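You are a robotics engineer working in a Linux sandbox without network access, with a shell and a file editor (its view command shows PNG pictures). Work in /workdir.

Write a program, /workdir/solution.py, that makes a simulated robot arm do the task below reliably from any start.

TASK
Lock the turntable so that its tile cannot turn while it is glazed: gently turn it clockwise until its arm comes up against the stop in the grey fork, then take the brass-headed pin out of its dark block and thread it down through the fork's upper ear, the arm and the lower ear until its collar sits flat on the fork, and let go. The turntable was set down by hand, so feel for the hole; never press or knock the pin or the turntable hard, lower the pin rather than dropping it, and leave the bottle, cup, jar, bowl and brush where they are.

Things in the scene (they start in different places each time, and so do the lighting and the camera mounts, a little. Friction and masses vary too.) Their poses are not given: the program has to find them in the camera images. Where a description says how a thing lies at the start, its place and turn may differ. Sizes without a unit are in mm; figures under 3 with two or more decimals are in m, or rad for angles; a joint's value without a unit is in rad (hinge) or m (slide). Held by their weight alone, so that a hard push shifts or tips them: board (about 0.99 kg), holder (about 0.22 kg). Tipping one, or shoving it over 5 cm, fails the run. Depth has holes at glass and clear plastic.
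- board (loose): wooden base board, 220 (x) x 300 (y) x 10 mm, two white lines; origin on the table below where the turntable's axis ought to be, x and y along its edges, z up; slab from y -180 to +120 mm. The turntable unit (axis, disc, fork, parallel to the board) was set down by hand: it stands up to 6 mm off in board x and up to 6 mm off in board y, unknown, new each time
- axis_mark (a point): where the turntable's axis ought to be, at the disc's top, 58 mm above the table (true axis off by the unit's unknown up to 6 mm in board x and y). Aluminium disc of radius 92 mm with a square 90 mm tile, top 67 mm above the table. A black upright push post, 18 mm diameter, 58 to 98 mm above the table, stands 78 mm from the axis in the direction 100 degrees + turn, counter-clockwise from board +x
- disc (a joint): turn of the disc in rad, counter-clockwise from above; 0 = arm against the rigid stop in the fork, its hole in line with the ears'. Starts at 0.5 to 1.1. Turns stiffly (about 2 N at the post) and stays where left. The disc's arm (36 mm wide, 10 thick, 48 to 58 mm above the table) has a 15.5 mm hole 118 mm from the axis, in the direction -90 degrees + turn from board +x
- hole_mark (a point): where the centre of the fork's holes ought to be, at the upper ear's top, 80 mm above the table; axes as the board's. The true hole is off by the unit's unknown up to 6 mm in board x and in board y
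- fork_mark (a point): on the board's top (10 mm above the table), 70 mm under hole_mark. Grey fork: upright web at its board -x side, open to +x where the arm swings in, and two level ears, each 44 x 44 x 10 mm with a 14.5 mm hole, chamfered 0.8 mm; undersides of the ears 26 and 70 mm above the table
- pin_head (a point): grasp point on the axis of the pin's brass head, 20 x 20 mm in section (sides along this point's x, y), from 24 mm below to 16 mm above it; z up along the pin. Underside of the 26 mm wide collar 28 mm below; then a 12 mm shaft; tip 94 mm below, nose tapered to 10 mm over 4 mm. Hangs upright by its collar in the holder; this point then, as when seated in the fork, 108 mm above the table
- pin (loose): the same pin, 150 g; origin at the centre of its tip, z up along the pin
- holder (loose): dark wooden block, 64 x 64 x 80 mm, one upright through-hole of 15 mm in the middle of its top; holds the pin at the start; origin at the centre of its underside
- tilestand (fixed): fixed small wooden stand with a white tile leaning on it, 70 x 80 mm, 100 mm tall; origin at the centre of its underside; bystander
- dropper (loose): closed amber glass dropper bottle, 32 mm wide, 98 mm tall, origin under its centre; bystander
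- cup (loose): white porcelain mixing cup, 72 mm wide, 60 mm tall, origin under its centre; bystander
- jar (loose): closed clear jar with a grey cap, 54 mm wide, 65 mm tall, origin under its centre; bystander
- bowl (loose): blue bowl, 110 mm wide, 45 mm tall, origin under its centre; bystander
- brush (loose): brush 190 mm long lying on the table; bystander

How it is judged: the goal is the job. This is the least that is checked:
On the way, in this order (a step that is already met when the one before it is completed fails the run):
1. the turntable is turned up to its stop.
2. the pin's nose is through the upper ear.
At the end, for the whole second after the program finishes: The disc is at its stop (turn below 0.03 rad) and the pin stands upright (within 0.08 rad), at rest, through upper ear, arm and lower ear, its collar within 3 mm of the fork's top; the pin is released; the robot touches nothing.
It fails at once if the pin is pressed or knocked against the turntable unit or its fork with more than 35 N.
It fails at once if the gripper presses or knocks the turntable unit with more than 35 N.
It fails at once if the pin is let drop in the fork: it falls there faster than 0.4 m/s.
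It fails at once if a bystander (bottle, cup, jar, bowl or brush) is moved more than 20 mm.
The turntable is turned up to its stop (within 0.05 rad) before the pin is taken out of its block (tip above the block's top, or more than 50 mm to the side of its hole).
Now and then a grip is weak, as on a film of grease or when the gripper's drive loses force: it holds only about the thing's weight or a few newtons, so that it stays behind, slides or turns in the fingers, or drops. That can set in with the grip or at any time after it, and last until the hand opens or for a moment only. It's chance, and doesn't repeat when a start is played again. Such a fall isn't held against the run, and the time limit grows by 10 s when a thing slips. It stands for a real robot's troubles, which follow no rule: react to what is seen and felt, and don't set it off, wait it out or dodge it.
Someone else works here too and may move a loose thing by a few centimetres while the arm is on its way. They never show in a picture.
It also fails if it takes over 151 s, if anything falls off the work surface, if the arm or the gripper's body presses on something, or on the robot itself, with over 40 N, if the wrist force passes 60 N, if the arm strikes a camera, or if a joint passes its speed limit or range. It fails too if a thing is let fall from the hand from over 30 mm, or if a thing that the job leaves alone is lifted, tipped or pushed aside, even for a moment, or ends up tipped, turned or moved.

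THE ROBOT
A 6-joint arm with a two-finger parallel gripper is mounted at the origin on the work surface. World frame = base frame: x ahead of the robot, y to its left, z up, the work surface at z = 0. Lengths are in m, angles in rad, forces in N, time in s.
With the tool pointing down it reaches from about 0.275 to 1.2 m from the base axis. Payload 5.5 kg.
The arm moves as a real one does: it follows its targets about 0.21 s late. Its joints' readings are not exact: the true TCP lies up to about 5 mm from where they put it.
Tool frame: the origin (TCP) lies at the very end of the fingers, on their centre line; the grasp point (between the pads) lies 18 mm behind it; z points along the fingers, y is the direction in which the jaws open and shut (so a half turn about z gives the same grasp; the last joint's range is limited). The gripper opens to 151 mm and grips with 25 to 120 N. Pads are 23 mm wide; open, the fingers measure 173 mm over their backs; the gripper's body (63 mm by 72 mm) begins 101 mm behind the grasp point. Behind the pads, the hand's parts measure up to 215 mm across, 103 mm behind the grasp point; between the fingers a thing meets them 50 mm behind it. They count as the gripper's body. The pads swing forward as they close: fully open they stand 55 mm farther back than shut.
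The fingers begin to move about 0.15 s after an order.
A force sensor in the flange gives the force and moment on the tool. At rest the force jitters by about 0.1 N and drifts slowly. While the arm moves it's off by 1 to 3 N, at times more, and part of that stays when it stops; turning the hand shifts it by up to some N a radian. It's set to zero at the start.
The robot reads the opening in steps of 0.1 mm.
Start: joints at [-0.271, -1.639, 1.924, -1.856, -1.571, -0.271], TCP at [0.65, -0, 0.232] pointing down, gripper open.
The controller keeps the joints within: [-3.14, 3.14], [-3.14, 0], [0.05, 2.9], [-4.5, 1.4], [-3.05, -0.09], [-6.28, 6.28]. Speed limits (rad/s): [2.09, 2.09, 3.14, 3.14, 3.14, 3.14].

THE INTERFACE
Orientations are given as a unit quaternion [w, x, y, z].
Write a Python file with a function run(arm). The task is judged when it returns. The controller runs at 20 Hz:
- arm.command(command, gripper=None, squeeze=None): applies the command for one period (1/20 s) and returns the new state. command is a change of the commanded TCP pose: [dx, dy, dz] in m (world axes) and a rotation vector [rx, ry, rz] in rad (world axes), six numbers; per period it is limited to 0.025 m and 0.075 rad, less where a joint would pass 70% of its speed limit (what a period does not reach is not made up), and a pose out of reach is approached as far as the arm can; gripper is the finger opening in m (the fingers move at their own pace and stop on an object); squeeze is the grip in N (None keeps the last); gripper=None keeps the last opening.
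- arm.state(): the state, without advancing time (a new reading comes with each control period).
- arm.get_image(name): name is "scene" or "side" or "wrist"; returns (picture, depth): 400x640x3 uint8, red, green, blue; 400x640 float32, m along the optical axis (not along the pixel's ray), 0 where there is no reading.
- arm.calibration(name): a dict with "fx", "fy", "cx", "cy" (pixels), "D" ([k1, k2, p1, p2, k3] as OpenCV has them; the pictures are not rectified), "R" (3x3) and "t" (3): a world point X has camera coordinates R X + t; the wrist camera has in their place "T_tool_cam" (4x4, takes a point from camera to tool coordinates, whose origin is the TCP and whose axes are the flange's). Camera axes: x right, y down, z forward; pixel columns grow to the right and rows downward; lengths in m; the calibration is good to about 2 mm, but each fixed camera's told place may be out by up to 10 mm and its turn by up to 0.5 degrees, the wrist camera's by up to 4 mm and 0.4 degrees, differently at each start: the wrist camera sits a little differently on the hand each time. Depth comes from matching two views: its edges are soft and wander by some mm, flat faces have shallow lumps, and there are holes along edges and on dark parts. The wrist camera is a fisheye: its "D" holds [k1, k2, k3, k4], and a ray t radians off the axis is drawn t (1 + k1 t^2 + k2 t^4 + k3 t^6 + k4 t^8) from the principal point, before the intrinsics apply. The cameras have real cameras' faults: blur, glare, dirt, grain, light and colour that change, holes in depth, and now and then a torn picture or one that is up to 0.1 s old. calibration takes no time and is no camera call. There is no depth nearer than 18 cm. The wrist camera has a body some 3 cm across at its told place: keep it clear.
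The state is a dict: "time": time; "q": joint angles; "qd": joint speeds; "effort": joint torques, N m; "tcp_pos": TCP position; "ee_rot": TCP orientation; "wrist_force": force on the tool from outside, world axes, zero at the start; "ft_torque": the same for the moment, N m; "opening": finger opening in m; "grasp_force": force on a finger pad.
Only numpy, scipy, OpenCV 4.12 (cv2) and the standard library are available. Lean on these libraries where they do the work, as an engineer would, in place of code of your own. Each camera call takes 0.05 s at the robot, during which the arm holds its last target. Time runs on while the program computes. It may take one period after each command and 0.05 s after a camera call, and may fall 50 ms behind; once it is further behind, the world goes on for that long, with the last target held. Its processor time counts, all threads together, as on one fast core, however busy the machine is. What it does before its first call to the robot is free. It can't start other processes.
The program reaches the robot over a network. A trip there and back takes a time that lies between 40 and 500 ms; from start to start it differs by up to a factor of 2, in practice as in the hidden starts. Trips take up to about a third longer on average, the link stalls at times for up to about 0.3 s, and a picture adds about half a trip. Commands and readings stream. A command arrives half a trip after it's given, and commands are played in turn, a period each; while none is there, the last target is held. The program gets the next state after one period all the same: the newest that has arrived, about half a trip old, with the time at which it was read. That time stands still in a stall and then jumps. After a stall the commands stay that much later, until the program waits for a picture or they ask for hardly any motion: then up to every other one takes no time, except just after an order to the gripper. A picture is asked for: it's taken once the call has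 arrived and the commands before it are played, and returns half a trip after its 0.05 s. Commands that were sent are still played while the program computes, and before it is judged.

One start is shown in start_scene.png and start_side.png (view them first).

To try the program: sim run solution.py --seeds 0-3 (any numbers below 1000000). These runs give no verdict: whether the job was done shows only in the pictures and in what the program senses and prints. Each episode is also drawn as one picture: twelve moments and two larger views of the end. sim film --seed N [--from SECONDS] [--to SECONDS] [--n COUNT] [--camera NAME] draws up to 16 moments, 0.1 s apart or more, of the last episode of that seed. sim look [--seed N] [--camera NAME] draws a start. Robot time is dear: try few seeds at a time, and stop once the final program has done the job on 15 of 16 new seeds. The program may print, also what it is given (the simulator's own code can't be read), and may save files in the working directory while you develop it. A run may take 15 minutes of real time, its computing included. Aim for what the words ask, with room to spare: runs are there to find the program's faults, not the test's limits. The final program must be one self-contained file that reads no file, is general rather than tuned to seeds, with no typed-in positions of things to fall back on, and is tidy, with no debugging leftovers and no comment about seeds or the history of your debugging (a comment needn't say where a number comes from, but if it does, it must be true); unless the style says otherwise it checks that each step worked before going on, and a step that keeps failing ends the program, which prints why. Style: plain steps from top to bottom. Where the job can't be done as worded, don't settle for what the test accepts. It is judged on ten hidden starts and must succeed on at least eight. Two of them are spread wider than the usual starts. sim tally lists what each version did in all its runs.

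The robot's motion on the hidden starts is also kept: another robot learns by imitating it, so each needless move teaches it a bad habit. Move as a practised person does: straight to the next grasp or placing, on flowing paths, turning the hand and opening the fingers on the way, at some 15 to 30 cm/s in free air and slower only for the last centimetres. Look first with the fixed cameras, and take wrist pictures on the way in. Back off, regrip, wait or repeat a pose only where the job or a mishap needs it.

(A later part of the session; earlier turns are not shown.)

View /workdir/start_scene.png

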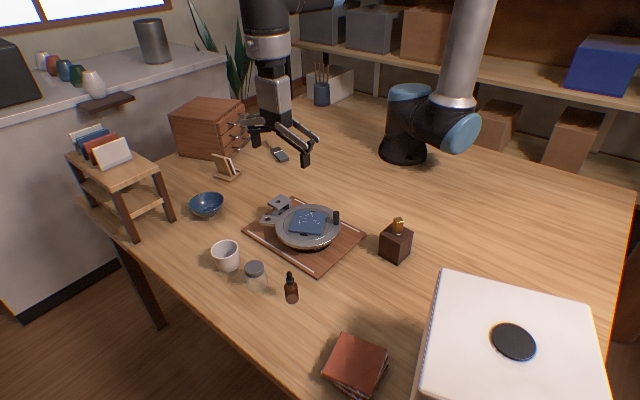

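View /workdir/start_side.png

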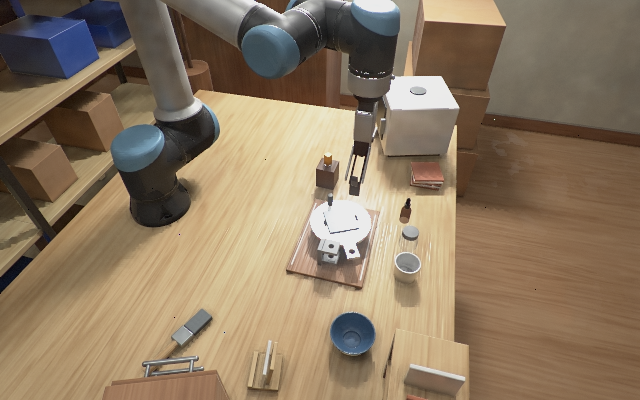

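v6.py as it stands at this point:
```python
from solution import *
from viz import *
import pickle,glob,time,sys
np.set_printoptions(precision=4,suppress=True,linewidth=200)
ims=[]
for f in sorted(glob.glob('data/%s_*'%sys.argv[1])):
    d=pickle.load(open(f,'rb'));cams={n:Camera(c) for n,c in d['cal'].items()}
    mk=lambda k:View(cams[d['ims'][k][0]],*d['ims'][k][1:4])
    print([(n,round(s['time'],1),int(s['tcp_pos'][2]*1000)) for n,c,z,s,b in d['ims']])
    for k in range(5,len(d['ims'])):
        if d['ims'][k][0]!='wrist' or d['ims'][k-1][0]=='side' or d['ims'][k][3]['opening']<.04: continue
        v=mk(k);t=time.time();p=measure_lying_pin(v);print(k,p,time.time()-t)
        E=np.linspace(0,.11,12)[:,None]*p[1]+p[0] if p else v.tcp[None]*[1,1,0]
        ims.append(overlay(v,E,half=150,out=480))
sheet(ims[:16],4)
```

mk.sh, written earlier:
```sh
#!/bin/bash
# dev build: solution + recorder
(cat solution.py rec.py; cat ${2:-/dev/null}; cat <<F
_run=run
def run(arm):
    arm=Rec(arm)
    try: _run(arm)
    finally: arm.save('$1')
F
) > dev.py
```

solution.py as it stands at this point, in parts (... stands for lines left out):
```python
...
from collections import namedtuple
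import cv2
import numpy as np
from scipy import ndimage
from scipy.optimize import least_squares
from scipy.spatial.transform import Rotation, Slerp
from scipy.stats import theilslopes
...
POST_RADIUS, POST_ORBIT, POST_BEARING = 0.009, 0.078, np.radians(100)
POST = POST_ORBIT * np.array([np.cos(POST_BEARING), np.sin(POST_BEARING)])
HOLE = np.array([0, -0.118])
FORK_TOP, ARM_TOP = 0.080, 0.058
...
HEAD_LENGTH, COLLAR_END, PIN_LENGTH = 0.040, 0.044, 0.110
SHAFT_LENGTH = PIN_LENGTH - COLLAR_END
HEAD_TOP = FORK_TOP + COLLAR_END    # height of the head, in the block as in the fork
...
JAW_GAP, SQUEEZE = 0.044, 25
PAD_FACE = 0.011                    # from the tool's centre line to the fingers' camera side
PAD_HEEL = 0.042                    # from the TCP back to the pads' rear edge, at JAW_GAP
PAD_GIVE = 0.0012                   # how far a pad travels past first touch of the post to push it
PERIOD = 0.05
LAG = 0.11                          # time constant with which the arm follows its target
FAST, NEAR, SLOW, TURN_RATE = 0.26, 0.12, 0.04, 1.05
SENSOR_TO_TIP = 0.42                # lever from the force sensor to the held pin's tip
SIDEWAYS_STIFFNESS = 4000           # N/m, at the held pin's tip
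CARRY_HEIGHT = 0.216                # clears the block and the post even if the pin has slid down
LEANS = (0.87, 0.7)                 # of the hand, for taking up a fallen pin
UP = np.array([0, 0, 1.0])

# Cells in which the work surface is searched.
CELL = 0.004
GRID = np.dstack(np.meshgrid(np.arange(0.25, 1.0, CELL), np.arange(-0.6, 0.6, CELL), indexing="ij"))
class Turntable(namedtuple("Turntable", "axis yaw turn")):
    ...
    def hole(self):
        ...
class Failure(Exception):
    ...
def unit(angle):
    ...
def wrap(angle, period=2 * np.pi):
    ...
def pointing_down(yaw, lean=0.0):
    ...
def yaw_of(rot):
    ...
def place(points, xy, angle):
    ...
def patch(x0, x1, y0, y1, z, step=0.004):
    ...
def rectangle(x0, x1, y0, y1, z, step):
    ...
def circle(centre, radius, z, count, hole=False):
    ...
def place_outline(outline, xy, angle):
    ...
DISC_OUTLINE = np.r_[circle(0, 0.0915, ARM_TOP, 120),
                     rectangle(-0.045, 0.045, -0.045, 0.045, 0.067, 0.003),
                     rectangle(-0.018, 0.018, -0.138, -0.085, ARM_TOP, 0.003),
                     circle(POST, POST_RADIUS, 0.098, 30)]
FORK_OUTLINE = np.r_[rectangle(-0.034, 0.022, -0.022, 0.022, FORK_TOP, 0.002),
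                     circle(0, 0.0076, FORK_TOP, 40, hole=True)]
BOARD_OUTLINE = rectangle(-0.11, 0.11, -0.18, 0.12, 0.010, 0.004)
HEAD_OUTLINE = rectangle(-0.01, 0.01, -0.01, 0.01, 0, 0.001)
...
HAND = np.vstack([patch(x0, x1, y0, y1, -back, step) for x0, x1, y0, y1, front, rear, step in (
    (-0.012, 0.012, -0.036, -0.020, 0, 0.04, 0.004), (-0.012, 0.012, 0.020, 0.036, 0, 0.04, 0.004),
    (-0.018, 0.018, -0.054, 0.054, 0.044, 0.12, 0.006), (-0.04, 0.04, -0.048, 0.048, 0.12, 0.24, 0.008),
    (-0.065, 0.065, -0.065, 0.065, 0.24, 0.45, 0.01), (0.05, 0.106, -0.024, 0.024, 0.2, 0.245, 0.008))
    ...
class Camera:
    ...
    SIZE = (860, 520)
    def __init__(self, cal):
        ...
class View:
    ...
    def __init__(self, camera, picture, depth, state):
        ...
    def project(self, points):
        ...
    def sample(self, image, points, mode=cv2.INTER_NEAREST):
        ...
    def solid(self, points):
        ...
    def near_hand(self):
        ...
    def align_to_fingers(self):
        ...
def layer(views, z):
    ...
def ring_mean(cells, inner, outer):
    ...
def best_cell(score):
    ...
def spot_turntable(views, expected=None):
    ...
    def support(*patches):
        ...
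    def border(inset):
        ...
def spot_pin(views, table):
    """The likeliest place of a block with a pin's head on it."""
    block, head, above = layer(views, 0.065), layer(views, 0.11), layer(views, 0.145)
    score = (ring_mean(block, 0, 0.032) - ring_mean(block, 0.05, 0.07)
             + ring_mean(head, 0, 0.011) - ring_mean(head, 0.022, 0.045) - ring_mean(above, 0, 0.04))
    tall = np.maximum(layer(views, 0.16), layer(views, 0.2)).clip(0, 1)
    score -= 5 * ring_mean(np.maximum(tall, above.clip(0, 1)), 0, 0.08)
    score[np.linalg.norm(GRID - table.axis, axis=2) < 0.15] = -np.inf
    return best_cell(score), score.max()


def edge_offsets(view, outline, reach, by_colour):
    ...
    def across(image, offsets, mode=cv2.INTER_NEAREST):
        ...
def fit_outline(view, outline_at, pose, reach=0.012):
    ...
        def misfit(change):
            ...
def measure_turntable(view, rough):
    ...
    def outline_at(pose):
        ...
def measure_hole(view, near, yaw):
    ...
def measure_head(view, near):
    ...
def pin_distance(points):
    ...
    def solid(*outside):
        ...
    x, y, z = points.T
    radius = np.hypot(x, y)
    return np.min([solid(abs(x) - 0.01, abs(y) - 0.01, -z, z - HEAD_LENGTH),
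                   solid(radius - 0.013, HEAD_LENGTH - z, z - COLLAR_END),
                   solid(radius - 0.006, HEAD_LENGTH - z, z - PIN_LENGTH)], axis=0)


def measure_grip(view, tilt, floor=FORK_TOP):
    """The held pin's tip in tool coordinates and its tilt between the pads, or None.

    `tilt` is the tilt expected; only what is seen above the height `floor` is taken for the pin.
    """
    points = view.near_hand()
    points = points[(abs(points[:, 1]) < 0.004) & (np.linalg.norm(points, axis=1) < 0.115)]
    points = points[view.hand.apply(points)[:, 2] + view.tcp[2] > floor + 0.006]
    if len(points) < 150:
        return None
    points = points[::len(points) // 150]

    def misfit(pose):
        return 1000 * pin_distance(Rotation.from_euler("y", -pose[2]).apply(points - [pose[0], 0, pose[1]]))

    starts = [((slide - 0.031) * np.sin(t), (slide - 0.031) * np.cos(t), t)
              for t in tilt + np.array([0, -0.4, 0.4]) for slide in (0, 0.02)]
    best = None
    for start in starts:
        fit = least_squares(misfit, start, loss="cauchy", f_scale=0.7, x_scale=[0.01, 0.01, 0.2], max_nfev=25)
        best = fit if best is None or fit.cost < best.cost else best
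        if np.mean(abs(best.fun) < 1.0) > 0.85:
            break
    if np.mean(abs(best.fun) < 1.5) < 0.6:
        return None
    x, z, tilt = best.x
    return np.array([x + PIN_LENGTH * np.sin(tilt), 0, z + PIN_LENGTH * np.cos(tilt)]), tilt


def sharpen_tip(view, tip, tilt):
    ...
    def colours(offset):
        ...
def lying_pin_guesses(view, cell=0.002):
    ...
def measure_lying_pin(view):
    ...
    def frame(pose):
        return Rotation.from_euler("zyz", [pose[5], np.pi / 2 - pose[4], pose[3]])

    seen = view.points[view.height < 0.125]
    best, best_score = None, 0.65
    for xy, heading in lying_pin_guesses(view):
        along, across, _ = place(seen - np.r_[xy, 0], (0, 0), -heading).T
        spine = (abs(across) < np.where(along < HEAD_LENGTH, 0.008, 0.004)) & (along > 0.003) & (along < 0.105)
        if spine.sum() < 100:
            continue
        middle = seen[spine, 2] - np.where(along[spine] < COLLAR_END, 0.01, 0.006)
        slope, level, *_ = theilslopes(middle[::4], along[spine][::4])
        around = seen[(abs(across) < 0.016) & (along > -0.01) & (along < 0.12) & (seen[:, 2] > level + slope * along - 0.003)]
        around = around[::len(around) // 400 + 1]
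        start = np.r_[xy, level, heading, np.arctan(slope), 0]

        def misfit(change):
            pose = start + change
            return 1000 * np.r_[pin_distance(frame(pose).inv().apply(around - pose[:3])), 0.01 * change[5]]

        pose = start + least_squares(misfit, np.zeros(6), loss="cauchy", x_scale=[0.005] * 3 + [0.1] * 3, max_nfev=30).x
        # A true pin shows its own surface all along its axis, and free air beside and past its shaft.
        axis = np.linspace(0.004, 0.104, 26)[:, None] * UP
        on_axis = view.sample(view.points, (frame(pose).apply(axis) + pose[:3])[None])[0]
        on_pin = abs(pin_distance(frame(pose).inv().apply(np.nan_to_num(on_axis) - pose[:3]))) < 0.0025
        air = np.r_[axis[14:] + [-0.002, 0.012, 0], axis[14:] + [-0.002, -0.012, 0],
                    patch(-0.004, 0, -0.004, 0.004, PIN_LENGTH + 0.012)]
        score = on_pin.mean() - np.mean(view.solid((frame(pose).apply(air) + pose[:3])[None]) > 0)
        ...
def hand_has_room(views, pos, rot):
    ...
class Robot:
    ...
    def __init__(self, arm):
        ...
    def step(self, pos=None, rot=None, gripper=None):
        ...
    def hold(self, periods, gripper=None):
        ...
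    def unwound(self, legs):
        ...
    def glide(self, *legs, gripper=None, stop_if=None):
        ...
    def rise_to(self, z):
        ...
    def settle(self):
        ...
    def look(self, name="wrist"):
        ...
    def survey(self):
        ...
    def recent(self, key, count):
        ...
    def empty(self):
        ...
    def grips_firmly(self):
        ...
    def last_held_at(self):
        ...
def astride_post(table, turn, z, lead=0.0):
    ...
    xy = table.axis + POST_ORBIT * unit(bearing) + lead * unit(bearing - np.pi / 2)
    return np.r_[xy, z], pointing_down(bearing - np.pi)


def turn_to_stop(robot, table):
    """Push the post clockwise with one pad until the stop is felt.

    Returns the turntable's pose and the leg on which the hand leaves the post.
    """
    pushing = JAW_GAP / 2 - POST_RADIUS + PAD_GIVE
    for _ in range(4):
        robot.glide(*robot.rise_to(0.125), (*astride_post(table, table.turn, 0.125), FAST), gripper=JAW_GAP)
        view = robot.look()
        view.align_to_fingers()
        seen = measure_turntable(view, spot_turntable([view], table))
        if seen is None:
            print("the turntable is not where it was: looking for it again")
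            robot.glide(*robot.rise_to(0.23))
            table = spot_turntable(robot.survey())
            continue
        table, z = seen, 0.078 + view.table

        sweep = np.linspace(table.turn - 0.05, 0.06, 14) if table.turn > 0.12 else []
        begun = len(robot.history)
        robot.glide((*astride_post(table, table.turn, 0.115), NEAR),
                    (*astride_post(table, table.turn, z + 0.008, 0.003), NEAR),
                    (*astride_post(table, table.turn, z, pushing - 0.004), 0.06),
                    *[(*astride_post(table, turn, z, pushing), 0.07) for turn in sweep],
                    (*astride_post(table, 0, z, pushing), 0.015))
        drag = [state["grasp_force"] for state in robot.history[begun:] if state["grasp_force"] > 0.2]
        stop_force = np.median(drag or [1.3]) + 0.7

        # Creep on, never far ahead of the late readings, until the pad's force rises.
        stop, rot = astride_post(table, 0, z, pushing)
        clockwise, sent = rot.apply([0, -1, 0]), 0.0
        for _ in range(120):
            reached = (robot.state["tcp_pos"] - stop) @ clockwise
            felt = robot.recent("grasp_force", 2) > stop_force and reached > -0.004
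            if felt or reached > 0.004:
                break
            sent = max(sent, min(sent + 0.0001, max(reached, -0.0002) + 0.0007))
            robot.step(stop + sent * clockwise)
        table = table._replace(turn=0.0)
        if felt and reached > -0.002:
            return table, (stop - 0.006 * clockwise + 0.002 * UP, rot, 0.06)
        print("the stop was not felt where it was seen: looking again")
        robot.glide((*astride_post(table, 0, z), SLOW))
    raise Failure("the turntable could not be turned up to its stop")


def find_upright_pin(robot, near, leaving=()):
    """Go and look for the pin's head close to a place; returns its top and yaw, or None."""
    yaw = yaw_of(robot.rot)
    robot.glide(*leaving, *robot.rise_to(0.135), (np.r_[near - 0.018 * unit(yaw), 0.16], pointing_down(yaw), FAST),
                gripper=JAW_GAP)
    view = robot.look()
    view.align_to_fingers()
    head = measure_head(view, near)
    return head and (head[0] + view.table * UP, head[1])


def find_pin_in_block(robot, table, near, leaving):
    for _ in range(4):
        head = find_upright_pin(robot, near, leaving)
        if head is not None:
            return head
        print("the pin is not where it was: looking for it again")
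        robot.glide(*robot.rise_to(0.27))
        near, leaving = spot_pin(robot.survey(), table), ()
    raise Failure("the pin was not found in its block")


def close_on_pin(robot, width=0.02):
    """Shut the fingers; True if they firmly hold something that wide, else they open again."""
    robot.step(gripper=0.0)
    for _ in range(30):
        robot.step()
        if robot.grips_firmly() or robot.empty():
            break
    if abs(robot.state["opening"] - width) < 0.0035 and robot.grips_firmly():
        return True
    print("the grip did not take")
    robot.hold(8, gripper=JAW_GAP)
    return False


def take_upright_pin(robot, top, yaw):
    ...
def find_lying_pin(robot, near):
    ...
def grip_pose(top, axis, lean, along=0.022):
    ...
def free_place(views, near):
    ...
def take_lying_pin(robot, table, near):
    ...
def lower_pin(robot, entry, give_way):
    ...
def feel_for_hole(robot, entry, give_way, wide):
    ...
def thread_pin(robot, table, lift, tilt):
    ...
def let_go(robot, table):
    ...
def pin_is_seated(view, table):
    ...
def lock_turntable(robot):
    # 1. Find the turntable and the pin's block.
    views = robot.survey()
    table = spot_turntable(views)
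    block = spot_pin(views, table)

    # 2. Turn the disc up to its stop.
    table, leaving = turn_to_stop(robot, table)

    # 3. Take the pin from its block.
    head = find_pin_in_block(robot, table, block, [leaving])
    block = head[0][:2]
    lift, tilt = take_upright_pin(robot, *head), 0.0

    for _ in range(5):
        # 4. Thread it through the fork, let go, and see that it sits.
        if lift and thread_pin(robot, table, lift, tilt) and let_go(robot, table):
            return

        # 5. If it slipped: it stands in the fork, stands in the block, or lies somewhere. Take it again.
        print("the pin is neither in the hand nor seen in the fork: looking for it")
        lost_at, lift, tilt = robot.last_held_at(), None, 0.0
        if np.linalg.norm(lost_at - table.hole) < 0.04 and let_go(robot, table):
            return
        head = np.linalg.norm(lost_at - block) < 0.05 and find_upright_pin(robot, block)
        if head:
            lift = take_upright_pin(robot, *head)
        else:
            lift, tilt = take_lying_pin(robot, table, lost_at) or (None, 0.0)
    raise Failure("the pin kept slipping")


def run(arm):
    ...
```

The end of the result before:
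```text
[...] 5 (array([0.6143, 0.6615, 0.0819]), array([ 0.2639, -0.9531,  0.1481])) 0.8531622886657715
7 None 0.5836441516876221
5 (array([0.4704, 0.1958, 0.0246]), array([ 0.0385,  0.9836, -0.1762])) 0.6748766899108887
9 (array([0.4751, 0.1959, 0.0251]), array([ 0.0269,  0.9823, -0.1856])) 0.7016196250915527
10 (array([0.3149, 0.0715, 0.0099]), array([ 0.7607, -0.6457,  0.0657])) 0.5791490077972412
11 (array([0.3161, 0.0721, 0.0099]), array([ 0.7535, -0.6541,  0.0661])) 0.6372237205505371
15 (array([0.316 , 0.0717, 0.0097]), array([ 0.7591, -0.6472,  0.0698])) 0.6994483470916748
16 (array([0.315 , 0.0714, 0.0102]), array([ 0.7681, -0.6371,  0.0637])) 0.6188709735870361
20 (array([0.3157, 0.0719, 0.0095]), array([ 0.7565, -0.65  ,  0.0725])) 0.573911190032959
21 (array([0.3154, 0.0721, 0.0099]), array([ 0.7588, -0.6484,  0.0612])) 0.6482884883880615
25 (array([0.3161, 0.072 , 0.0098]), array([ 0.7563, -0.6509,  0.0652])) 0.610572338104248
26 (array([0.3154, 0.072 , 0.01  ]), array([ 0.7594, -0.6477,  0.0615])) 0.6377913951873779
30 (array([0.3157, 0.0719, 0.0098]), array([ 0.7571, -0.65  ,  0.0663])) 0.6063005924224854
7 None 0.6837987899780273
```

```bash
cd /workdir; python3 - <<'E'
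s=open('solution.py').read()
def rep(a,b):
    global s
    assert s.count(a)==1,a
    s=s.replace(a,b)
rep('''pose[:3])[None]) > 0)''','''pose[:3])[None]) >= 0)''')
rep('''"""The likeliest place of a block with a pin's head on it."""''','''"""The likeliest place of a block with a pin's head on it, and whether it clearly is one."""''')
rep('return best_cell(score), score.max()','return best_cell(score), score.max() > 2.7')
a=s.index('def find_pin_in_block');b=s.index('def close_on_pin')
s=s[:a]+'''def find_pin_in_block(robot, table, near, clearly_seen, leaving):
    """Go to the block where it was spotted; survey afresh if it was hidden or is not there."""
    if clearly_seen:
        head, leaving = find_upright_pin(robot, near, leaving), []
        if head:
            return head
    for _ in range(3):
        print("the pin has not been seen clearly: looking for it again")
        robot.glide(*leaving, (np.r_[robot.pos[:2], 0.27], robot.rot, FAST))
        near, _ = spot_pin(robot.survey(), table)
        head, leaving = find_upright_pin(robot, near), []
        if head:
            return head
    raise Failure("the pin was not found in its block")


'''+s[b:]
rep('''    block = spot_pin(views, table)
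''','''    block, clearly_seen = spot_pin(views, table)
''')
rep('table, block, [leaving])','table, block, clearly_seen, leaving)')
rep('''            return table, (stop - 0.006 * clockwise + 0.002 * UP, rot, 0.06)
''','''            clear = stop - 0.007 * clockwise
            return table, [(clear + 0.004 * UP, rot, 0.06), (np.r_[clear[:2], 0.135], rot, 0.2)]
''')
rep('and the leg on which','and the legs on which')
rep('''    robot.glide(*leaving, *robot.rise_to(0.135), (np.r_[near - 0.018 * unit(yaw), 0.16], pointing_down(yaw), FAST),
                gripper=JAW_GAP)
''','''    eye_line = np.r_[near - 0.018 * unit(yaw), 0.16]
    robot.glide(*(leaving or robot.rise_to(0.135)), (eye_line, pointing_down(yaw), FAST), gripper=JAW_GAP)
''')
open('solution.py','w').write(s)
E
for k in c d e; do python3 v6.py $k | grep -v scene | cut -c1-60 | head -12; done; sed -n '/^# -* the arm/,$p' solution.py
```

```text
5 (array([0.532 , 0.1944, 0.0209]), array([0.2102, 0.9761, 0
9 (array([0.5329, 0.185 , 0.0208]), array([0.1986, 0.9783, 0
6 (array([ 0.6715, -0.1653,  0.0195]), array([0.7762, 0.6264
7 (array([ 0.6712, -0.1653,  0.0195]), array([0.778 , 0.624 
8 (array([ 0.6712, -0.1655,  0.0197]), array([0.7629, 0.6429
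12 (array([ 0.6737, -0.1687,  0.0196]), array([0.778 , 0.624
5 (array([0.4193, 0.0714, 0.023 ]), array([ 0.2089,  0.963 ,
9 (array([0.4153, 0.0663, 0.0221]), array([ 0.1919,  0.969 ,
5 (array([ 0.6121, -0.0874,  0.0731]), array([-0.3312,  0.93
9 (array([ 0.6176, -0.0882,  0.0731]), array([-0.3246,  0.93
11 None 0.742887020111084
5 (array([0.4482, 0.1625, 0.0099]), array([-0.1888,  0.98  ,
9 (array([0.4449, 0.157 , 0.0099]), array([-0.1937,  0.9787,
11 None 0.7721242904663086
6 None 0.702578067779541
7 (array([0.7086, 0.0082, 0.0096]), array([-0.0836,  0.9941,
11 (array([0.7103, 0.006 , 0.01  ]), array([-0.0905,  0.9937
12 (array([0.7024, 0.1255, 0.0099]), array([-0.2508,  0.9655
14 None 0.6940977573394775
5 None 0.7782795429229736
7 None 0.7163124084472656
5 (array([0.4704, 0.1958, 0.0246]), array([ 0.0385,  0.9836,
9 (array([0.4751, 0.1959, 0.0251]), array([ 0.0269,  0.9823,
10 (array([0.3149, 0.0715, 0.0099]), array([ 0.7607, -0.6457
11 (array([0.3161, 0.0721, 0.0099]), array([ 0.7535, -0.6541
15 (array([0.316 , 0.0717, 0.0097]), array([ 0.7591, -0.6472
16 (array([0.315 , 0.0714, 0.0102]), array([ 0.7681, -0.6371
20 (array([0.3157, 0.0719, 0.0095]), array([ 0.7565, -0.65  
21 (array([0.3154, 0.0721, 0.0099]), array([ 0.7588, -0.6484
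25 (array([0.3161, 0.072 , 0.0098]), array([ 0.7563, -0.6509
26 (array([0.3154, 0.072 , 0.01  ]), array([ 0.7594, -0.6477
# ---------------------------------------------------------------- the arm

class Robot:
    """Keeps the commanded pose and turns paths into smooth streams of commands."""

    def __init__(self, arm):
        self.arm = arm
        self.cameras = {name: Camera(arm.calibration(name)) for name in ("scene", "side", "wrist")}
        self.state = arm.state()
        self.pos = np.array(self.state["tcp_pos"])
        self.rot = Rotation.from_quat(self.state["ee_rot"], scalar_first=True)
        self.history = [self.state]
        self.periods_still = np.inf

    def step(self, pos=None, rot=None, gripper=None):
        pos = self.pos if pos is None else np.array(pos)
        rot = self.rot if rot is None else rot
        change = np.r_[pos - self.pos, (rot * self.rot.inv()).as_rotvec()]
        self.state = self.arm.command(change, gripper=gripper, squeeze=SQUEEZE)
        self.periods_still = 0 if abs(change).max() > 1e-6 else self.periods_still + 1
        self.pos, self.rot = pos, rot
        self.history.append(self.state)

    def hold(self, periods, gripper=None):
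        for _ in range(periods):
            self.step(gripper=gripper)
            gripper = None

    def unwound(self, legs):
        """The legs, with any big turn taken the long way round if the short way nears the last joint's limit."""
        joint, pos, rot = self.state["q"][5], self.pos, self.rot
        for leg in legs:
            turn = wrap(yaw_of(leg[1]) - yaw_of(rot))
            if abs(turn) > 1 and abs(joint - turn) > max(4.2, abs(joint)):
                turn -= 2 * np.pi * np.sign(turn)
                for part in (1 / 3, 2 / 3):
                    yield pos + part * (leg[0] - pos), Rotation.from_euler("z", part * turn) * rot, leg[2]
            yield leg
            joint, pos, rot = joint - turn, leg[0], leg[1]

    def glide(self, *legs, gripper=None, stop_if=None):
        """Flow through legs of (position, orientation, speed); False if stop_if cut the move short."""
        legs = list(self.unwound(legs))
        places = np.array([self.pos] + [leg[0] for leg in legs])
        rots = Rotation.concatenate([self.rot] + [leg[1] for leg in legs])
        travel = np.linalg.norm(np.diff(places, axis=0), axis=1) / [leg[2] for leg in legs]
        turning = (rots[1:] * rots[:-1].inv()).magnitude() / TURN_RATE
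        times = np.r_[0, np.cumsum(np.maximum(travel, turning) + 1e-6)]
        window = np.hanning(10)[1:-1] / np.hanning(10).sum()
        clock = (PERIOD * np.arange(2 - len(window), times[-1] / PERIOD + len(window))).clip(0, times[-1])
        tracks = [np.interp(clock, times, axis) for axis in places.T] + [clock]
        path = np.array([np.convolve(track, window, "valid") for track in tracks]).T
        path[:-1] += LAG / PERIOD * np.diff(path, axis=0)
        orientations = Slerp(times, rots)(path[:, 3].clip(0, times[-1]))
        for pos, rot in zip(path[:, :3], orientations):
            self.step(pos, rot, gripper)
            gripper = None
            if stop_if and stop_if():
                return False
        return True

    def rise_to(self, z):
        """The leg, if one is needed, that takes the hand straight up to a height."""
        return [(np.r_[self.pos[:2], z], self.rot, 0.2)] if self.pos[2] < z - 0.005 else []

    def settle(self):
        """Wait until the readings show the arm all but at rest on its target."""
        for _ in range(30):
            rot = Rotation.from_quat(self.state["ee_rot"], scalar_first=True)
            behind = np.linalg.norm(self.state["tcp_pos"] - self.pos) + 0.2 * (rot * self.rot.inv()).magnitude()
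            if behind < 0.002 and self.periods_still >= 4:
                return
            self.step()
        # A limit of the arm cut some command short: go on from where it really is.
        self.pos, self.rot = np.array(self.state["tcp_pos"]), rot

    def look(self, name="wrist"):
        self.settle()
        picture, depth = self.arm.get_image(name)
        self.state = self.arm.state()
        return View(self.cameras[name], picture, depth, self.state)

    def survey(self):
        return [self.look(name) for name in self.cameras]

    def recent(self, key, count):
        return np.mean([state[key] for state in self.history[-count:]], axis=0)

    def empty(self):
        """Whether the fingers have shut on nothing."""
        return self.state["opening"] < 0.005

    def grips_firmly(self):
        return self.state["grasp_force"] > SQUEEZE / 2

    def last_held_at(self):
        """Over which point of the table the fingers last were as far apart as the pin is wide."""
        held = [state for state in self.history if 0.006 < state["opening"] < 0.03]
        return (held or self.history)[-1]["tcp_pos"][:2]


# ---------------------------------------------------------------- the steps

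def astride_post(table, turn, z, lead=0.0):
    """Hand pose with the fingers either side of the post, the camera over the disc.

    `lead` shifts the hand clockwise, so that its trailing pad nears the post.
    """
    bearing = table.yaw + POST_BEARING + turn
    xy = table.axis + POST_ORBIT * unit(bearing) + lead * unit(bearing - np.pi / 2)
    return np.r_[xy, z], pointing_down(bearing - np.pi)


def turn_to_stop(robot, table):
    """Push the post clockwise with one pad until the stop is felt.

    Returns the turntable's pose and the legs on which the hand leaves the post.
    """
    pushing = JAW_GAP / 2 - POST_RADIUS + PAD_GIVE
    for _ in range(4):
        robot.glide(*robot.rise_to(0.125), (*astride_post(table, table.turn, 0.125), FAST), gripper=JAW_GAP)
        view = robot.look()
        view.align_to_fingers()
        seen = measure_turntable(view, spot_turntable([view], table))
        if seen is None:
            print("the turntable is not where it was: looking for it again")
            robot.glide(*robot.rise_to(0.23))
            table = spot_turntable(robot.survey())
            continue
        table, z = seen, 0.078 + view.table

        sweep = np.linspace(table.turn - 0.05, 0.06, 14) if table.turn > 0.12 else []
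        begun = len(robot.history)
        robot.glide((*astride_post(table, table.turn, 0.115), NEAR),
                    (*astride_post(table, table.turn, z + 0.008, 0.003), NEAR),
                    (*astride_post(table, table.turn, z, pushing - 0.004), 0.06),
                    *[(*astride_post(table, turn, z, pushing), 0.07) for turn in sweep],
                    (*astride_post(table, 0, z, pushing), 0.015))
        drag = [state["grasp_force"] for state in robot.history[begun:] if state["grasp_force"] > 0.2]
        stop_force = np.median(drag or [1.3]) + 0.7

        # Creep on, never far ahead of the late readings, until the pad's force rises.
        stop, rot = astride_post(table, 0, z, pushing)
        clockwise, sent = rot.apply([0, -1, 0]), 0.0
        for _ in range(120):
            reached = (robot.state["tcp_pos"] - stop) @ clockwise
            felt = robot.recent("grasp_force", 2) > stop_force and reached > -0.004
            if felt or reached > 0.004:
                break
            sent = max(sent, min(sent + 0.0001, max(reached, -0.0002) + 0.0007))
            robot.step(stop + sent * clockwise)
        table = table._replace(turn=0.0)
        if felt and reached > -0.002:
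            clear = stop - 0.007 * clockwise
            return table, [(clear + 0.004 * UP, rot, 0.06), (np.r_[clear[:2], 0.135], rot, 0.2)]
        print("the stop was not felt where it was seen: looking again")
        robot.glide((*astride_post(table, 0, z), SLOW))
    raise Failure("the turntable could not be turned up to its stop")


def find_upright_pin(robot, near, leaving=()):
    """Go and look for the pin's head close to a place; returns its top and yaw, or None."""
    yaw = yaw_of(robot.rot)
    eye_line = np.r_[near - 0.018 * unit(yaw), 0.16]
    robot.glide(*(leaving or robot.rise_to(0.135)), (eye_line, pointing_down(yaw), FAST), gripper=JAW_GAP)
    view = robot.look()
    view.align_to_fingers()
    head = measure_head(view, near)
    return head and (head[0] + view.table * UP, head[1])


def find_pin_in_block(robot, table, near, clearly_seen, leaving):
    """Go to the block where it was spotted; survey afresh if it was hidden or is not there."""
    if clearly_seen:
        head, leaving = find_upright_pin(robot, near, leaving), []
        if head:
            return head
    for _ in range(3):
        print("the pin has not been seen clearly: looking for it again")
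        robot.glide(*leaving, (np.r_[robot.pos[:2], 0.27], robot.rot, FAST))
        near, _ = spot_pin(robot.survey(), table)
        head, leaving = find_upright_pin(robot, near), []
        if head:
            return head
    raise Failure("the pin was not found in its block")


def close_on_pin(robot, width=0.02):
    """Shut the fingers; True if they firmly hold something that wide, else they open again."""
    robot.step(gripper=0.0)
    for _ in range(30):
        robot.step()
        if robot.grips_firmly() or robot.empty():
            break
    if abs(robot.state["opening"] - width) < 0.0035 and robot.grips_firmly():
        return True
    print("the grip did not take")
    robot.hold(8, gripper=JAW_GAP)
    return False


def take_upright_pin(robot, top, yaw):
    """Grip the head by two flats and draw the pin straight up; returns the legs of that lift, or None."""
    rot = pointing_down(yaw_of(robot.rot) + wrap(yaw - yaw_of(robot.rot), np.pi / 2))
    robot.glide((top + 0.014 * UP, rot, NEAR), (top - 0.032 * UP, rot, 0.09))
    if not close_on_pin(robot):
        return None
    return [(robot.pos + 0.01 * UP, rot, 0.08), (np.r_[robot.pos[:2], CARRY_HEIGHT - 0.008], rot, 0.2)]


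def find_lying_pin(robot, near):
    """Look down around a place for the fallen pin; returns the top of its head and its axis."""
    rot = pointing_down(yaw_of(robot.rot))
    for ahead in (-0.05, 0.08, -0.18, -0.05):
        eye_line = near + ahead * unit(yaw_of(rot))
        eye_line *= max(1, 0.34 / np.linalg.norm(eye_line))
        robot.glide(*robot.rise_to(0.17), (np.r_[eye_line, 0.28], rot, FAST), gripper=JAW_GAP)
        pin = measure_lying_pin(robot.look())
        if pin is not None:
            return pin
    raise Failure("the pin fell and was not found again")


def grip_pose(top, axis, lean, along=0.022):
    """Hand pose on a lying pin, `along` it from the top of its head, the fingers leaning towards its tip."""
    rot = pointing_down(np.arctan2(axis[1], axis[0]), lean)
    return top + along * axis + (0.0115 * np.sin(lean) - 0.0055) * UP, rot


def free_place(views, near):
    """The nearest clear place on the table (top of the head, axis) from which a leaning hand can take the pin."""
    clear = ring_mean((layer(views, 0.008) >= 0).astype(np.float32), 0, 0.075) < 0.02
    clear &= abs(np.linalg.norm(GRID, axis=2) - 0.63) < 0.2
    spots = GRID[::5, ::5][clear[::5, ::5]]
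    for spot in spots[np.argsort(np.linalg.norm(spots - near, axis=1))][:100]:
        for side in (-1, 1):
            axis = np.r_[unit(np.arctan2(spot[1], spot[0]) + side * np.pi / 2), 0.07]
            top = np.r_[spot, 0.014] - PIN_LENGTH / 2 * axis
            if all(hand_has_room(views, *grip_pose(top + 0.003 * UP + shift * axis, axis, LEANS[0]))
                   for shift in (-0.015, 0.015)):
                return top, axis
    raise Failure("there is no room to take up the fallen pin")


def take_lying_pin(robot, table, near):
    """Take a fallen pin with the hand leaning, so that leaning the other way stands it upright.

    Where there is no room to lean, the pin is first moved to a clear place.
    Returns the legs of the lift and the pin's tilt between the pads, or None.
    """
    top, axis = find_lying_pin(robot, near)
    views = robot.survey()
    for _ in range(3):
        heading = np.arctan2(axis[1], axis[0])
        eye_line = np.r_[top[:2] - 0.015 * unit(heading), top[2] + 0.15]
        robot.glide(*robot.rise_to(0.14), (eye_line, pointing_down(heading), FAST))
        view = robot.look()
        view.align_to_fingers()
        pin = measure_lying_pin(view)
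        if pin is None:
            return None
        top, axis = pin
        grips = [(lean, 0.022) for lean in LEANS] + [(0, along) for along in (0.022, 0.062, 0.08, 0.098)]
        grips = [grip for grip in grips if hand_has_room(views + [view], *grip_pose(top, axis, *grip))]
        if not grips:
            raise Failure("the fallen pin lies where the hand cannot reach it")
        lean, along = grips[0]
        pos, rot = grip_pose(top + view.table * UP, axis, lean, along)
        robot.glide((pos + 0.11 * UP, rot, NEAR))
        robot.settle()
        robot.glide((pos + 0.11 * UP, rot, NEAR), (pos + 0.02 * UP, rot, NEAR), (pos, rot, SLOW))
        if not close_on_pin(robot, 0.02 if along < HEAD_LENGTH else 0.01):
            return None

        if lean > 0:
            tilt = np.arccos(axis @ rot.apply(UP))
            yaws = sorted(np.arctan2(table.hole[1], table.hole[0]) + np.radians([-90, -60, -30, 30, 60, 90]),
                          key=lambda yaw: abs(wrap(yaw - heading)))
            seat = np.r_[table.hole, 0.105]
            yaw = next((yaw for yaw in yaws if hand_has_room(views, seat, pointing_down(yaw, -tilt))), yaws[0])
            return [(pos + 0.12 * UP, rot, NEAR), (np.r_[pos[:2], CARRY_HEIGHT], pointing_down(heading), NEAR),
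                    (np.r_[table.hole, CARRY_HEIGHT], pointing_down(yaw), FAST),
                    (np.r_[table.hole, CARRY_HEIGHT], pointing_down(yaw, -tilt), FAST)], tilt

        # The head may lie under the disc or an ear: slide it out before lifting.
        out = 0.035 * axis * [1, 1, 0] + 0.004 * UP
        if along < HEAD_LENGTH or not hand_has_room(views + [view], pos + out, rot):
            out = 0.004 * UP
        in_hand = rot.inv().apply(top + view.table * UP - pos)
        pitch = axis[2]
        top, axis = free_place(views, pos[:2])
        flat = pointing_down(np.arctan2(axis[1], axis[0]), axis[2] - pitch)
        down = top + (view.table + 0.002) * UP - flat.apply(in_hand)
        if not robot.glide((pos + out, rot, SLOW), (np.r_[(pos + out)[:2], 0.16], rot, NEAR),
                           (np.r_[down[:2], 0.16], flat, FAST), (down + 0.02 * UP, flat, NEAR), (down, flat, SLOW),
                           stop_if=robot.empty):
            return None
        robot.hold(4)
        robot.hold(8, gripper=JAW_GAP)
    return None


def lower_pin(robot, entry, give_way):
    """Lower the pin down the hole's axis until it rests on something.

    `entry` is the hand's position with the tip level with the fork's top. The readings come late, so
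    where the nose or the collar may land, the command is kept so close ahead of them that the arm's
    own spring takes it up gently. With `give_way` the hand yields to the hole's sides, which it feels
    in the moment at the wrist. Returns the depth reached and the sideways force on the pin.
    """
    doubt = 0.0007
    xy, speed, weakened = entry[:2], 0.0, False
    force, torque = robot.recent("wrist_force", 8), robot.recent("ft_torque", 8)
    for _ in range(400):
        depth, sent = entry[2] - robot.state["tcp_pos"][2], entry[2] - robot.pos[2]
        if depth < -0.0015:
            force, torque = robot.recent("wrist_force", 8), robot.recent("ft_torque", 8)
        moment = robot.recent("ft_torque", 2) - torque
        sideways = give_way * np.array([-moment[1], moment[0]]) / SENSOR_TO_TIP
        if robot.recent("wrist_force", 3)[2] - force[2] > 4 or robot.empty() or depth > SHAFT_LENGTH + 0.003:
            break
        # A grip that faltered and is firm again may hold the pin at another height.
        if weakened and robot.grips_firmly():
            break
        weakened = not robot.grips_firmly()
        if np.linalg.norm(sideways) > 0.8:
            xy = xy + 0.3 * (robot.state["tcp_pos"][:2] + sideways / SIDEWAYS_STIFFNESS - xy)
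        ledge, lead = (0, 0.0015) if depth < 0.0018 else (SHAFT_LENGTH, 0.001)
        gap = max(max(depth, ledge - doubt) + lead - sent, 0)
        speed = min(speed + 0.012, 0.055, 8 * gap)
        robot.step(np.r_[xy, robot.pos[2] - speed * PERIOD])
    robot.step(np.r_[robot.pos[:2], entry[2] - depth + 0.0002])
    return depth, sideways


def feel_for_hole(robot, entry, give_way, wide):
    """Lower the pin at the entry and, if `wide`, on a ring around it until the nose goes in; returns the depth."""
    robot.glide((entry + 0.02 * UP, robot.rot, NEAR), (entry + 0.006 * UP, robot.rot, 0.07),
                (entry + 0.0005 * UP, robot.rot, SLOW))
    depth, sideways = lower_pin(robot, entry, give_way)
    for bearing in np.arctan2(sideways[1], sideways[0]) + np.radians([0, 60, -60, 120, -120, 180][:6 * wide]):
        if depth > 0.006 or robot.empty():
            break
        beside = entry + np.r_[0.0035 * unit(bearing), 0]
        robot.glide((np.r_[robot.pos[:2], entry[2] + 0.004], robot.rot, SLOW), (beside + 0.004 * UP, robot.rot, SLOW))
        robot.settle()
        depth, _ = lower_pin(robot, beside, give_way)
    return depth


def thread_pin(robot, table, lift, tilt):
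    """Carry the pin to the fork and lower it until its collar sits; False if it leaves the fingers."""
    hole, yaw, rot = table.hole, table.yaw, lift[-1][1]
    tip = 0.078 * np.array([np.sin(tilt), 0, np.cos(tilt)])
    landings = 0
    for _ in range(7):
        hover = np.r_[hole, CARRY_HEIGHT - 0.078] - rot.apply(tip)
        if not robot.glide(*lift, (hover, rot, FAST), stop_if=robot.empty):
            return False
        view = robot.look()
        if robot.empty():
            return False
        grip, fork, lift = measure_grip(view, tilt), measure_hole(view, hole, yaw), []
        if grip is None or fork is None:
            print("the pin or the fork is not seen clearly: looking again")
            continue
        (hole, yaw), tip, tilt = fork, sharpen_tip(view, *grip), grip[1]
        lean = (pointing_down(yaw_of(rot), -tilt) * rot.inv()).magnitude()
        if lean > 0.02:
            rot = pointing_down(yaw_of(rot), -tilt)
        if lean > 0.15:
            continue

        entry = np.r_[hole, FORK_TOP + view.table - 0.0007] - rot.apply(tip)
        if lean > 0.02:
            robot.glide((entry + 0.03 * UP, rot, NEAR))
        depth = feel_for_hole(robot, entry, give_way=abs(tilt) < 0.15, wide=landings > 0)
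        if robot.empty():
            return False
        if abs(depth - SHAFT_LENGTH) < 0.002:
            return True
        if depth > 0.006:
            # The pin may have slid between the pads, so see how deep it really is.
            view = robot.look()
            grip = measure_grip(view, tilt)
            if grip and (view.hand.apply(grip[0]) + view.tcp)[2] < FORK_TOP - SHAFT_LENGTH + 0.0025:
                return True
        print(f"the pin met something {1000 * depth:.0f} mm down: looking again")
        landings += 1
        lift = [(np.r_[robot.pos[:2], entry[2] + 0.02], rot, 0.06)]
    raise Failure("the pin could not be threaded through the fork")


def let_go(robot, table):
    """Open the fingers and rise; True if the pin is then seen seated in the fork."""
    robot.hold(2)
    robot.hold(6, gripper=JAW_GAP)
    upright = pointing_down(yaw_of(robot.rot))
    robot.glide(*robot.rise_to(0.14), (np.r_[robot.pos[:2], max(robot.pos[2], 0.16)], upright, 0.2))
    return any(pin_is_seated(robot.look(), table) for _ in range(2))


def pin_is_seated(view, table):
    head, fork = measure_head(view, table.hole), measure_hole(view, table.hole, table.yaw)
    hole = table.hole if fork is None else fork[0]
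    return head is not None and np.linalg.norm(head[0][:2] - hole) < 0.006 and head[0][2] < HEAD_TOP + 0.0025


def lock_turntable(robot):
    # 1. Find the turntable and the pin's block.
    views = robot.survey()
    table = spot_turntable(views)
    block, clearly_seen = spot_pin(views, table)

    # 2. Turn the disc up to its stop.
    table, leaving = turn_to_stop(robot, table)

    # 3. Take the pin from its block.
    head = find_pin_in_block(robot, table, block, clearly_seen, leaving)
    block = head[0][:2]
    lift, tilt = take_upright_pin(robot, *head), 0.0

    for _ in range(5):
        # 4. Thread it through the fork, let go, and see that it sits.
        if lift and thread_pin(robot, table, lift, tilt) and let_go(robot, table):
            return

        # 5. If it slipped: it stands in the fork, stands in the block, or lies somewhere. Take it again.
        print("the pin is neither in the hand nor seen in the fork: looking for it")
        lost_at, lift, tilt = robot.last_held_at(), None, 0.0
        if np.linalg.norm(lost_at - table.hole) < 0.04 and let_go(robot, table):
            return
        head = np.linalg.norm(lost_at - block) < 0.05 and find_upright_pin(robot, block)
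        if head:
            lift = take_upright_pin(robot, *head)
        else:
            lift, tilt = take_lying_pin(robot, table, lost_at) or (None, 0.0)
    raise Failure("the pin kept slipping")


def run(arm):
    try:
        lock_turntable(Robot(arm))
        print("done: the pin is seated and the turntable locked")
    except Failure as reason:
        print("stopped:", reason)
```

```bash
cd /workdir; python3 - <<'E'
s=open('solution.py').read()
def rep(a,b):
    global s
    assert s.count(a)==1,a
    s=s.replace(a,b)
rep('''    robot.step(np.r_[robot.pos[:2], entry[2] - depth + 0.0002])
''','''    for z in np.linspace(robot.pos[2], entry[2] - depth + 0.0002, 2 + int(abs(sent - depth) / 0.012))[1:]:
        robot.step(np.r_[robot.pos[:2], z])
''')
rep('''CARRY_HEIGHT =''','''PUSH_HEIGHT = 0.078                 # of the fingertips beside the post, clear of the tile
GRIP_DEPTH = 0.032                  # of the fingertips below the top of the pin's head
CARRY_HEIGHT =''')
rep('seen, 0.078 + view.table','seen, PUSH_HEIGHT + view.table')
rep('top - 0.032 * UP','top - GRIP_DEPTH * UP')
rep('tip = 0.078 * np.array','tip = (PIN_LENGTH - GRIP_DEPTH) * np.array')
rep('CARRY_HEIGHT - 0.078]','CARRY_HEIGHT + GRIP_DEPTH - PIN_LENGTH]')
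rep('''((slide - 0.031) * np.sin(t), (slide - 0.031) * np.cos(t), t)''','''((slide - GRIP_DEPTH) * np.sin(t), (slide - GRIP_DEPTH) * np.cos(t), t)''')
rep('''def measure_grip(view, tilt, floor=FORK_TOP):
    """The held pin's tip in tool coordinates and its tilt between the pads, or None.

    `tilt` is the tilt expected; only what is seen above the height `floor` is taken for the pin.
    """''','''def measure_grip(view, tilt):
    """The held pin's tip in tool coordinates and its tilt between the pads (near that given), or None."""''')
rep('> floor + 0.006','> FORK_TOP + 0.006')
rep('''"""Grip the head by two flats and draw the pin straight up; returns the legs of that lift, or None."""''','''"""Grip the head by two flats; returns the legs that will draw the pin straight up, or None."""''')
rep('''        path[:-1] += LAG''','''        # Lead the smoothed path by the arm's lag, so that the arm itself runs along it.
        path[:-1] += LAG''')
a=s.index('def take_lying_pin');b=s.index('def lower_pin')
s=s[:a]+'''def move_to_free_place(robot, views, top, axis, by_shaft):
    """Lay the held, level pin down in a clear place; returns its new top and axis, or None if it drops."""
    pos, rot, table_z = robot.pos, robot.rot, views[-1].table
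    # Its head may lie under the disc or an ear: then it is slid out before it is lifted.
    out = pos + 0.035 * axis * [1, 1, 0] + 0.004 * UP
    if not (by_shaft and hand_has_room(views, out, rot)):
        out = pos + 0.004 * UP
    new_top, new_axis = free_place(views[:-1], pos[:2])
    flat = pointing_down(np.arctan2(new_axis[1], new_axis[0]), new_axis[2] - axis[2])
    down = new_top + (table_z + 0.002) * UP - (flat * rot.inv()).apply(top + table_z * UP - pos)
    if not robot.glide((out, rot, SLOW), (np.r_[out[:2], 0.16], rot, NEAR), (np.r_[down[:2], 0.16], flat, FAST),
                       (down + 0.02 * UP, flat, NEAR), (down, flat, SLOW), stop_if=robot.empty):
        return None
    robot.hold(4)
    robot.hold(8, gripper=JAW_GAP)
    return new_top, new_axis


def stand_up_legs(robot, views, table, tilt):
    """Legs that lift a pin taken with a leaning hand and stand it upright over the fork."""
    heading, over_fork = yaw_of(robot.rot), np.r_[table.hole, CARRY_HEIGHT]
    yaws = sorted(np.arctan2(table.hole[1], table.hole[0]) + np.radians([-90, -60, -30, 30, 60, 90]),
                  key=lambda yaw: abs(wrap(yaw - heading)))
    seat = np.r_[table.hole, 0.105]
    yaw = next((yaw for yaw in yaws if hand_has_room(views, seat, pointing_down(yaw, -tilt))), yaws[0])
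    return [(robot.pos + 0.12 * UP, robot.rot, NEAR), (np.r_[robot.pos[:2], CARRY_HEIGHT], pointing_down(heading), NEAR),
            (over_fork, pointing_down(yaw), FAST), (over_fork, pointing_down(yaw, -tilt), FAST)]


def take_lying_pin(robot, views, table, pin):
    """Take a fallen pin with the hand leaning, so that leaning the other way stands it upright.

    Where there is no room to lean, the pin is first moved to a clear place.
    Returns the legs of the lift and the pin's tilt between the pads, or None.
    """
    for _ in range(3):
        top, axis = pin
        heading = np.arctan2(axis[1], axis[0])
        eye_line = np.r_[top[:2] - 0.015 * unit(heading), top[2] + 0.15]
        robot.glide(*robot.rise_to(0.14), (eye_line, pointing_down(heading), FAST))
        view = robot.look()
        view.align_to_fingers()
        pin = measure_lying_pin(view)
        if pin is None:
            return None

        grips = [(lean, 0.022) for lean in LEANS] + [(0, along) for along in (0.022, 0.062, 0.08, 0.098)]
        grips = [grip for grip in grips if hand_has_room(views + [view], *grip_pose(*pin, *grip))]
        if not grips:
            raise Failure("the fallen pin lies where the hand cannot reach it")
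        lean, along = grips[0]
        pos, rot = grip_pose(*pin, lean, along)
        pos = pos + view.table * UP
        robot.glide((pos + 0.11 * UP, rot, NEAR))
        robot.settle()
        robot.glide((pos + 0.11 * UP, rot, NEAR), (pos + 0.02 * UP, rot, NEAR), (pos, rot, SLOW))
        by_shaft = along > COLLAR_END
        if not close_on_pin(robot, 0.01 if by_shaft else 0.02):
            return None
        if lean > 0:
            tilt = np.arccos(pin[1] @ rot.apply(UP))
            return stand_up_legs(robot, views, table, tilt), tilt
        pin = move_to_free_place(robot, views + [view], *pin, by_shaft)
        if pin is None:
            return None
    return None


'''+s[b:]
a=s.index('        # 5. If it slipped');b=s.index('    raise Failure("the pin kept slipping")')
s=s[:a]+'''        # 5. If it slipped, it may stand seated in the fork, or in its block, to be taken again.
        print("the pin is neither in the hand nor seen in the fork: looking for it")
        lost_at = robot.last_held_at()
        if np.linalg.norm(lost_at - table.hole) < 0.05 and let_go(robot, table):
            return
        head = np.linalg.norm(lost_at - block) < 0.05 and find_upright_pin(robot, block)
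        if head:
            lift, tilt = take_upright_pin(robot, *head), 0.0
            continue

        # 6. Otherwise it fell: see that it did not knock the disc off its stop, and pick it up.
        pin = find_lying_pin(robot, lost_at)
        views = robot.survey()
        seen = measure_turntable(views[-1], spot_turntable(views, table))
        if seen and seen.turn > 0.025:
            table, leaving = turn_to_stop(robot, seen)
            robot.glide(*leaving)
        lift, tilt = take_lying_pin(robot, views, table, pin) or (None, 0.0)
'''+s[b:]
open('solution.py','w').write(s)
E
awk 'length>120{print FILENAME": "FNR}' solution.py
cat > h.py <<'E'
_sp=spot_pin
def spot_pin(v,t):
    p,c=_sp(v,t)
    if not hasattr(_sp,'x'): _sp.x=1;p=p+[-.012,-.036]
    return p,c
def take_upright_pin(robot, top, yaw):
    y=yaw_of(robot.rot) + wrap(yaw - yaw_of(robot.rot), np.pi / 2);rot=pointing_down(y,.25)
    robot.glide((top + 0.016 * UP, rot, NEAR), (top - 0.014 * UP, rot, 0.09))
    close_on_pin(robot)
    return [(robot.pos + 0.01 * UP, rot, 0.08), (np.r_[robot.pos[:2], CARRY_HEIGHT - 0.008], rot, 0.2),(np.r_[robot.pos[:2], CARRY_HEIGHT], pointing_down(y), 0.2)]
_mg=measure_grip
def measure_grip(*a):
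    r=_mg(*a);print('grip',r);return r
_lp=lower_pin
def lower_pin(*a):
    r=_lp(*a);print('lower',r);return r
E
./mk.sh g h.py; sim run dev.py --seeds 15-16 | grep -v drawn; ./mk.sh h h_drop.py; sim run dev.py --seeds 12,17,18,19
```

```text
solution.py: 471
solution.py: 772
seed 15: ran (35.94 s, 0.89 s of it while the program computed)
  peaks (forces smoothed over 0.04 s; joint_speed as a share of its limit): {'wrist_N': 11.41, 'joint_speed': 0.42}
  printed:
    grip (array([-0.00707805,  0.        ,  0.05662924]), np.float64(-0.21328670280410145))
    grip (array([-0.02040229,  0.        ,  0.0946226 ]), np.float64(-0.2195863790478037))
    lower (np.float64(0.0005159452161211109), array([-0., -0.]))
    the pin met something 1 mm down: looking again
    grip (array([-0.02199254,  0.        ,  0.09422957]), np.float64(-0.23730086440414724))
    lower (np.float64(0.06628996778326204), array([-0., -0.]))
    done: the pin is seated and the turntable locked
seed 16: ran (28.06 s, 0.82 s of it while the program computed)
  peaks (forces smoothed over 0.04 s; joint_speed as a share of its limit): {'wrist_N': 12.03, 'joint_speed': 0.43}; upsets: ['board was moved 20 mm at 3.0 s']
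  printed:
    grip (array([-0.02076739,  0.        ,  0.09400352]), np.float64(-0.22679919485666397))
    grip (array([-0.02169513,  0.        ,  0.09368617]), np.float64(-0.23682075030230657))
    lower (np.float64(0.06548931724789828), array([-0., -0.]))
    done: the pin is seated and the turntable locked
2 run
seed 12: ran (67.13 s, 2.29 s of it while the program computed)
  peaks (forces smoothed over 0.04 s; joint_speed as a share of its limit): {'wrist_N': 12.08, 'joint_speed': 0.48}
  printed:
    HOOK drop 15.4417
    the pin is neither in the hand nor seen in the fork: looking for it
    the pin met something 0 mm down: looking again
    done: the pin is seated and the turntable locked
seed 17: stopped at 26.18 s: the arm or the gripper's body pressed on something with over 40 N (gripper body on disc_c0) (26.18 s, 1.47 s of it while the program computed)
  peaks (forces smoothed over 0.04 s; joint_speed as a share of its limit): {'wrist_N': 41.09, 'joint_speed': 0.33}
  printed:
    HOOK drop 12.9167
    the pin is neither in the hand nor seen in the fork: looking for it
seed 18: ran (44.93 s, 1.72 s of it while the program computed)
  peaks (forces smoothed over 0.04 s; joint_speed as a share of its limit): {'wrist_N': 8.77, 'joint_speed': 0.42}; upsets: ['board was moved 35 mm at 3.2 s']
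  printed:
    HOOK drop 14.7
    the pin is neither in the hand nor seen in the fork: looking for it
    done: the pin is seated and the turntable locked
seed 19: ran (50.43 s, 1.93 s of it while the program computed)
  peaks (forces smoothed over 0.04 s; joint_speed as a share of its limit): {'wrist_N': 20.55, 'joint_speed': 0.36}
  printed:
    HOOK drop 15.8417
    the pin is neither in the hand nor seen in the fork: looking for it
    done: the pin is seated and the turntable locked
seed 12 drawn, picture: /workdir/pics/film_38_12.png
seed 17 drawn, picture: /workdir/pics/film_38_17.png
seed 18 drawn, picture: /workdir/pics/film_38_18.png
seed 19 drawn, picture: /workdir/pics/film_38_19.png
4 run
```

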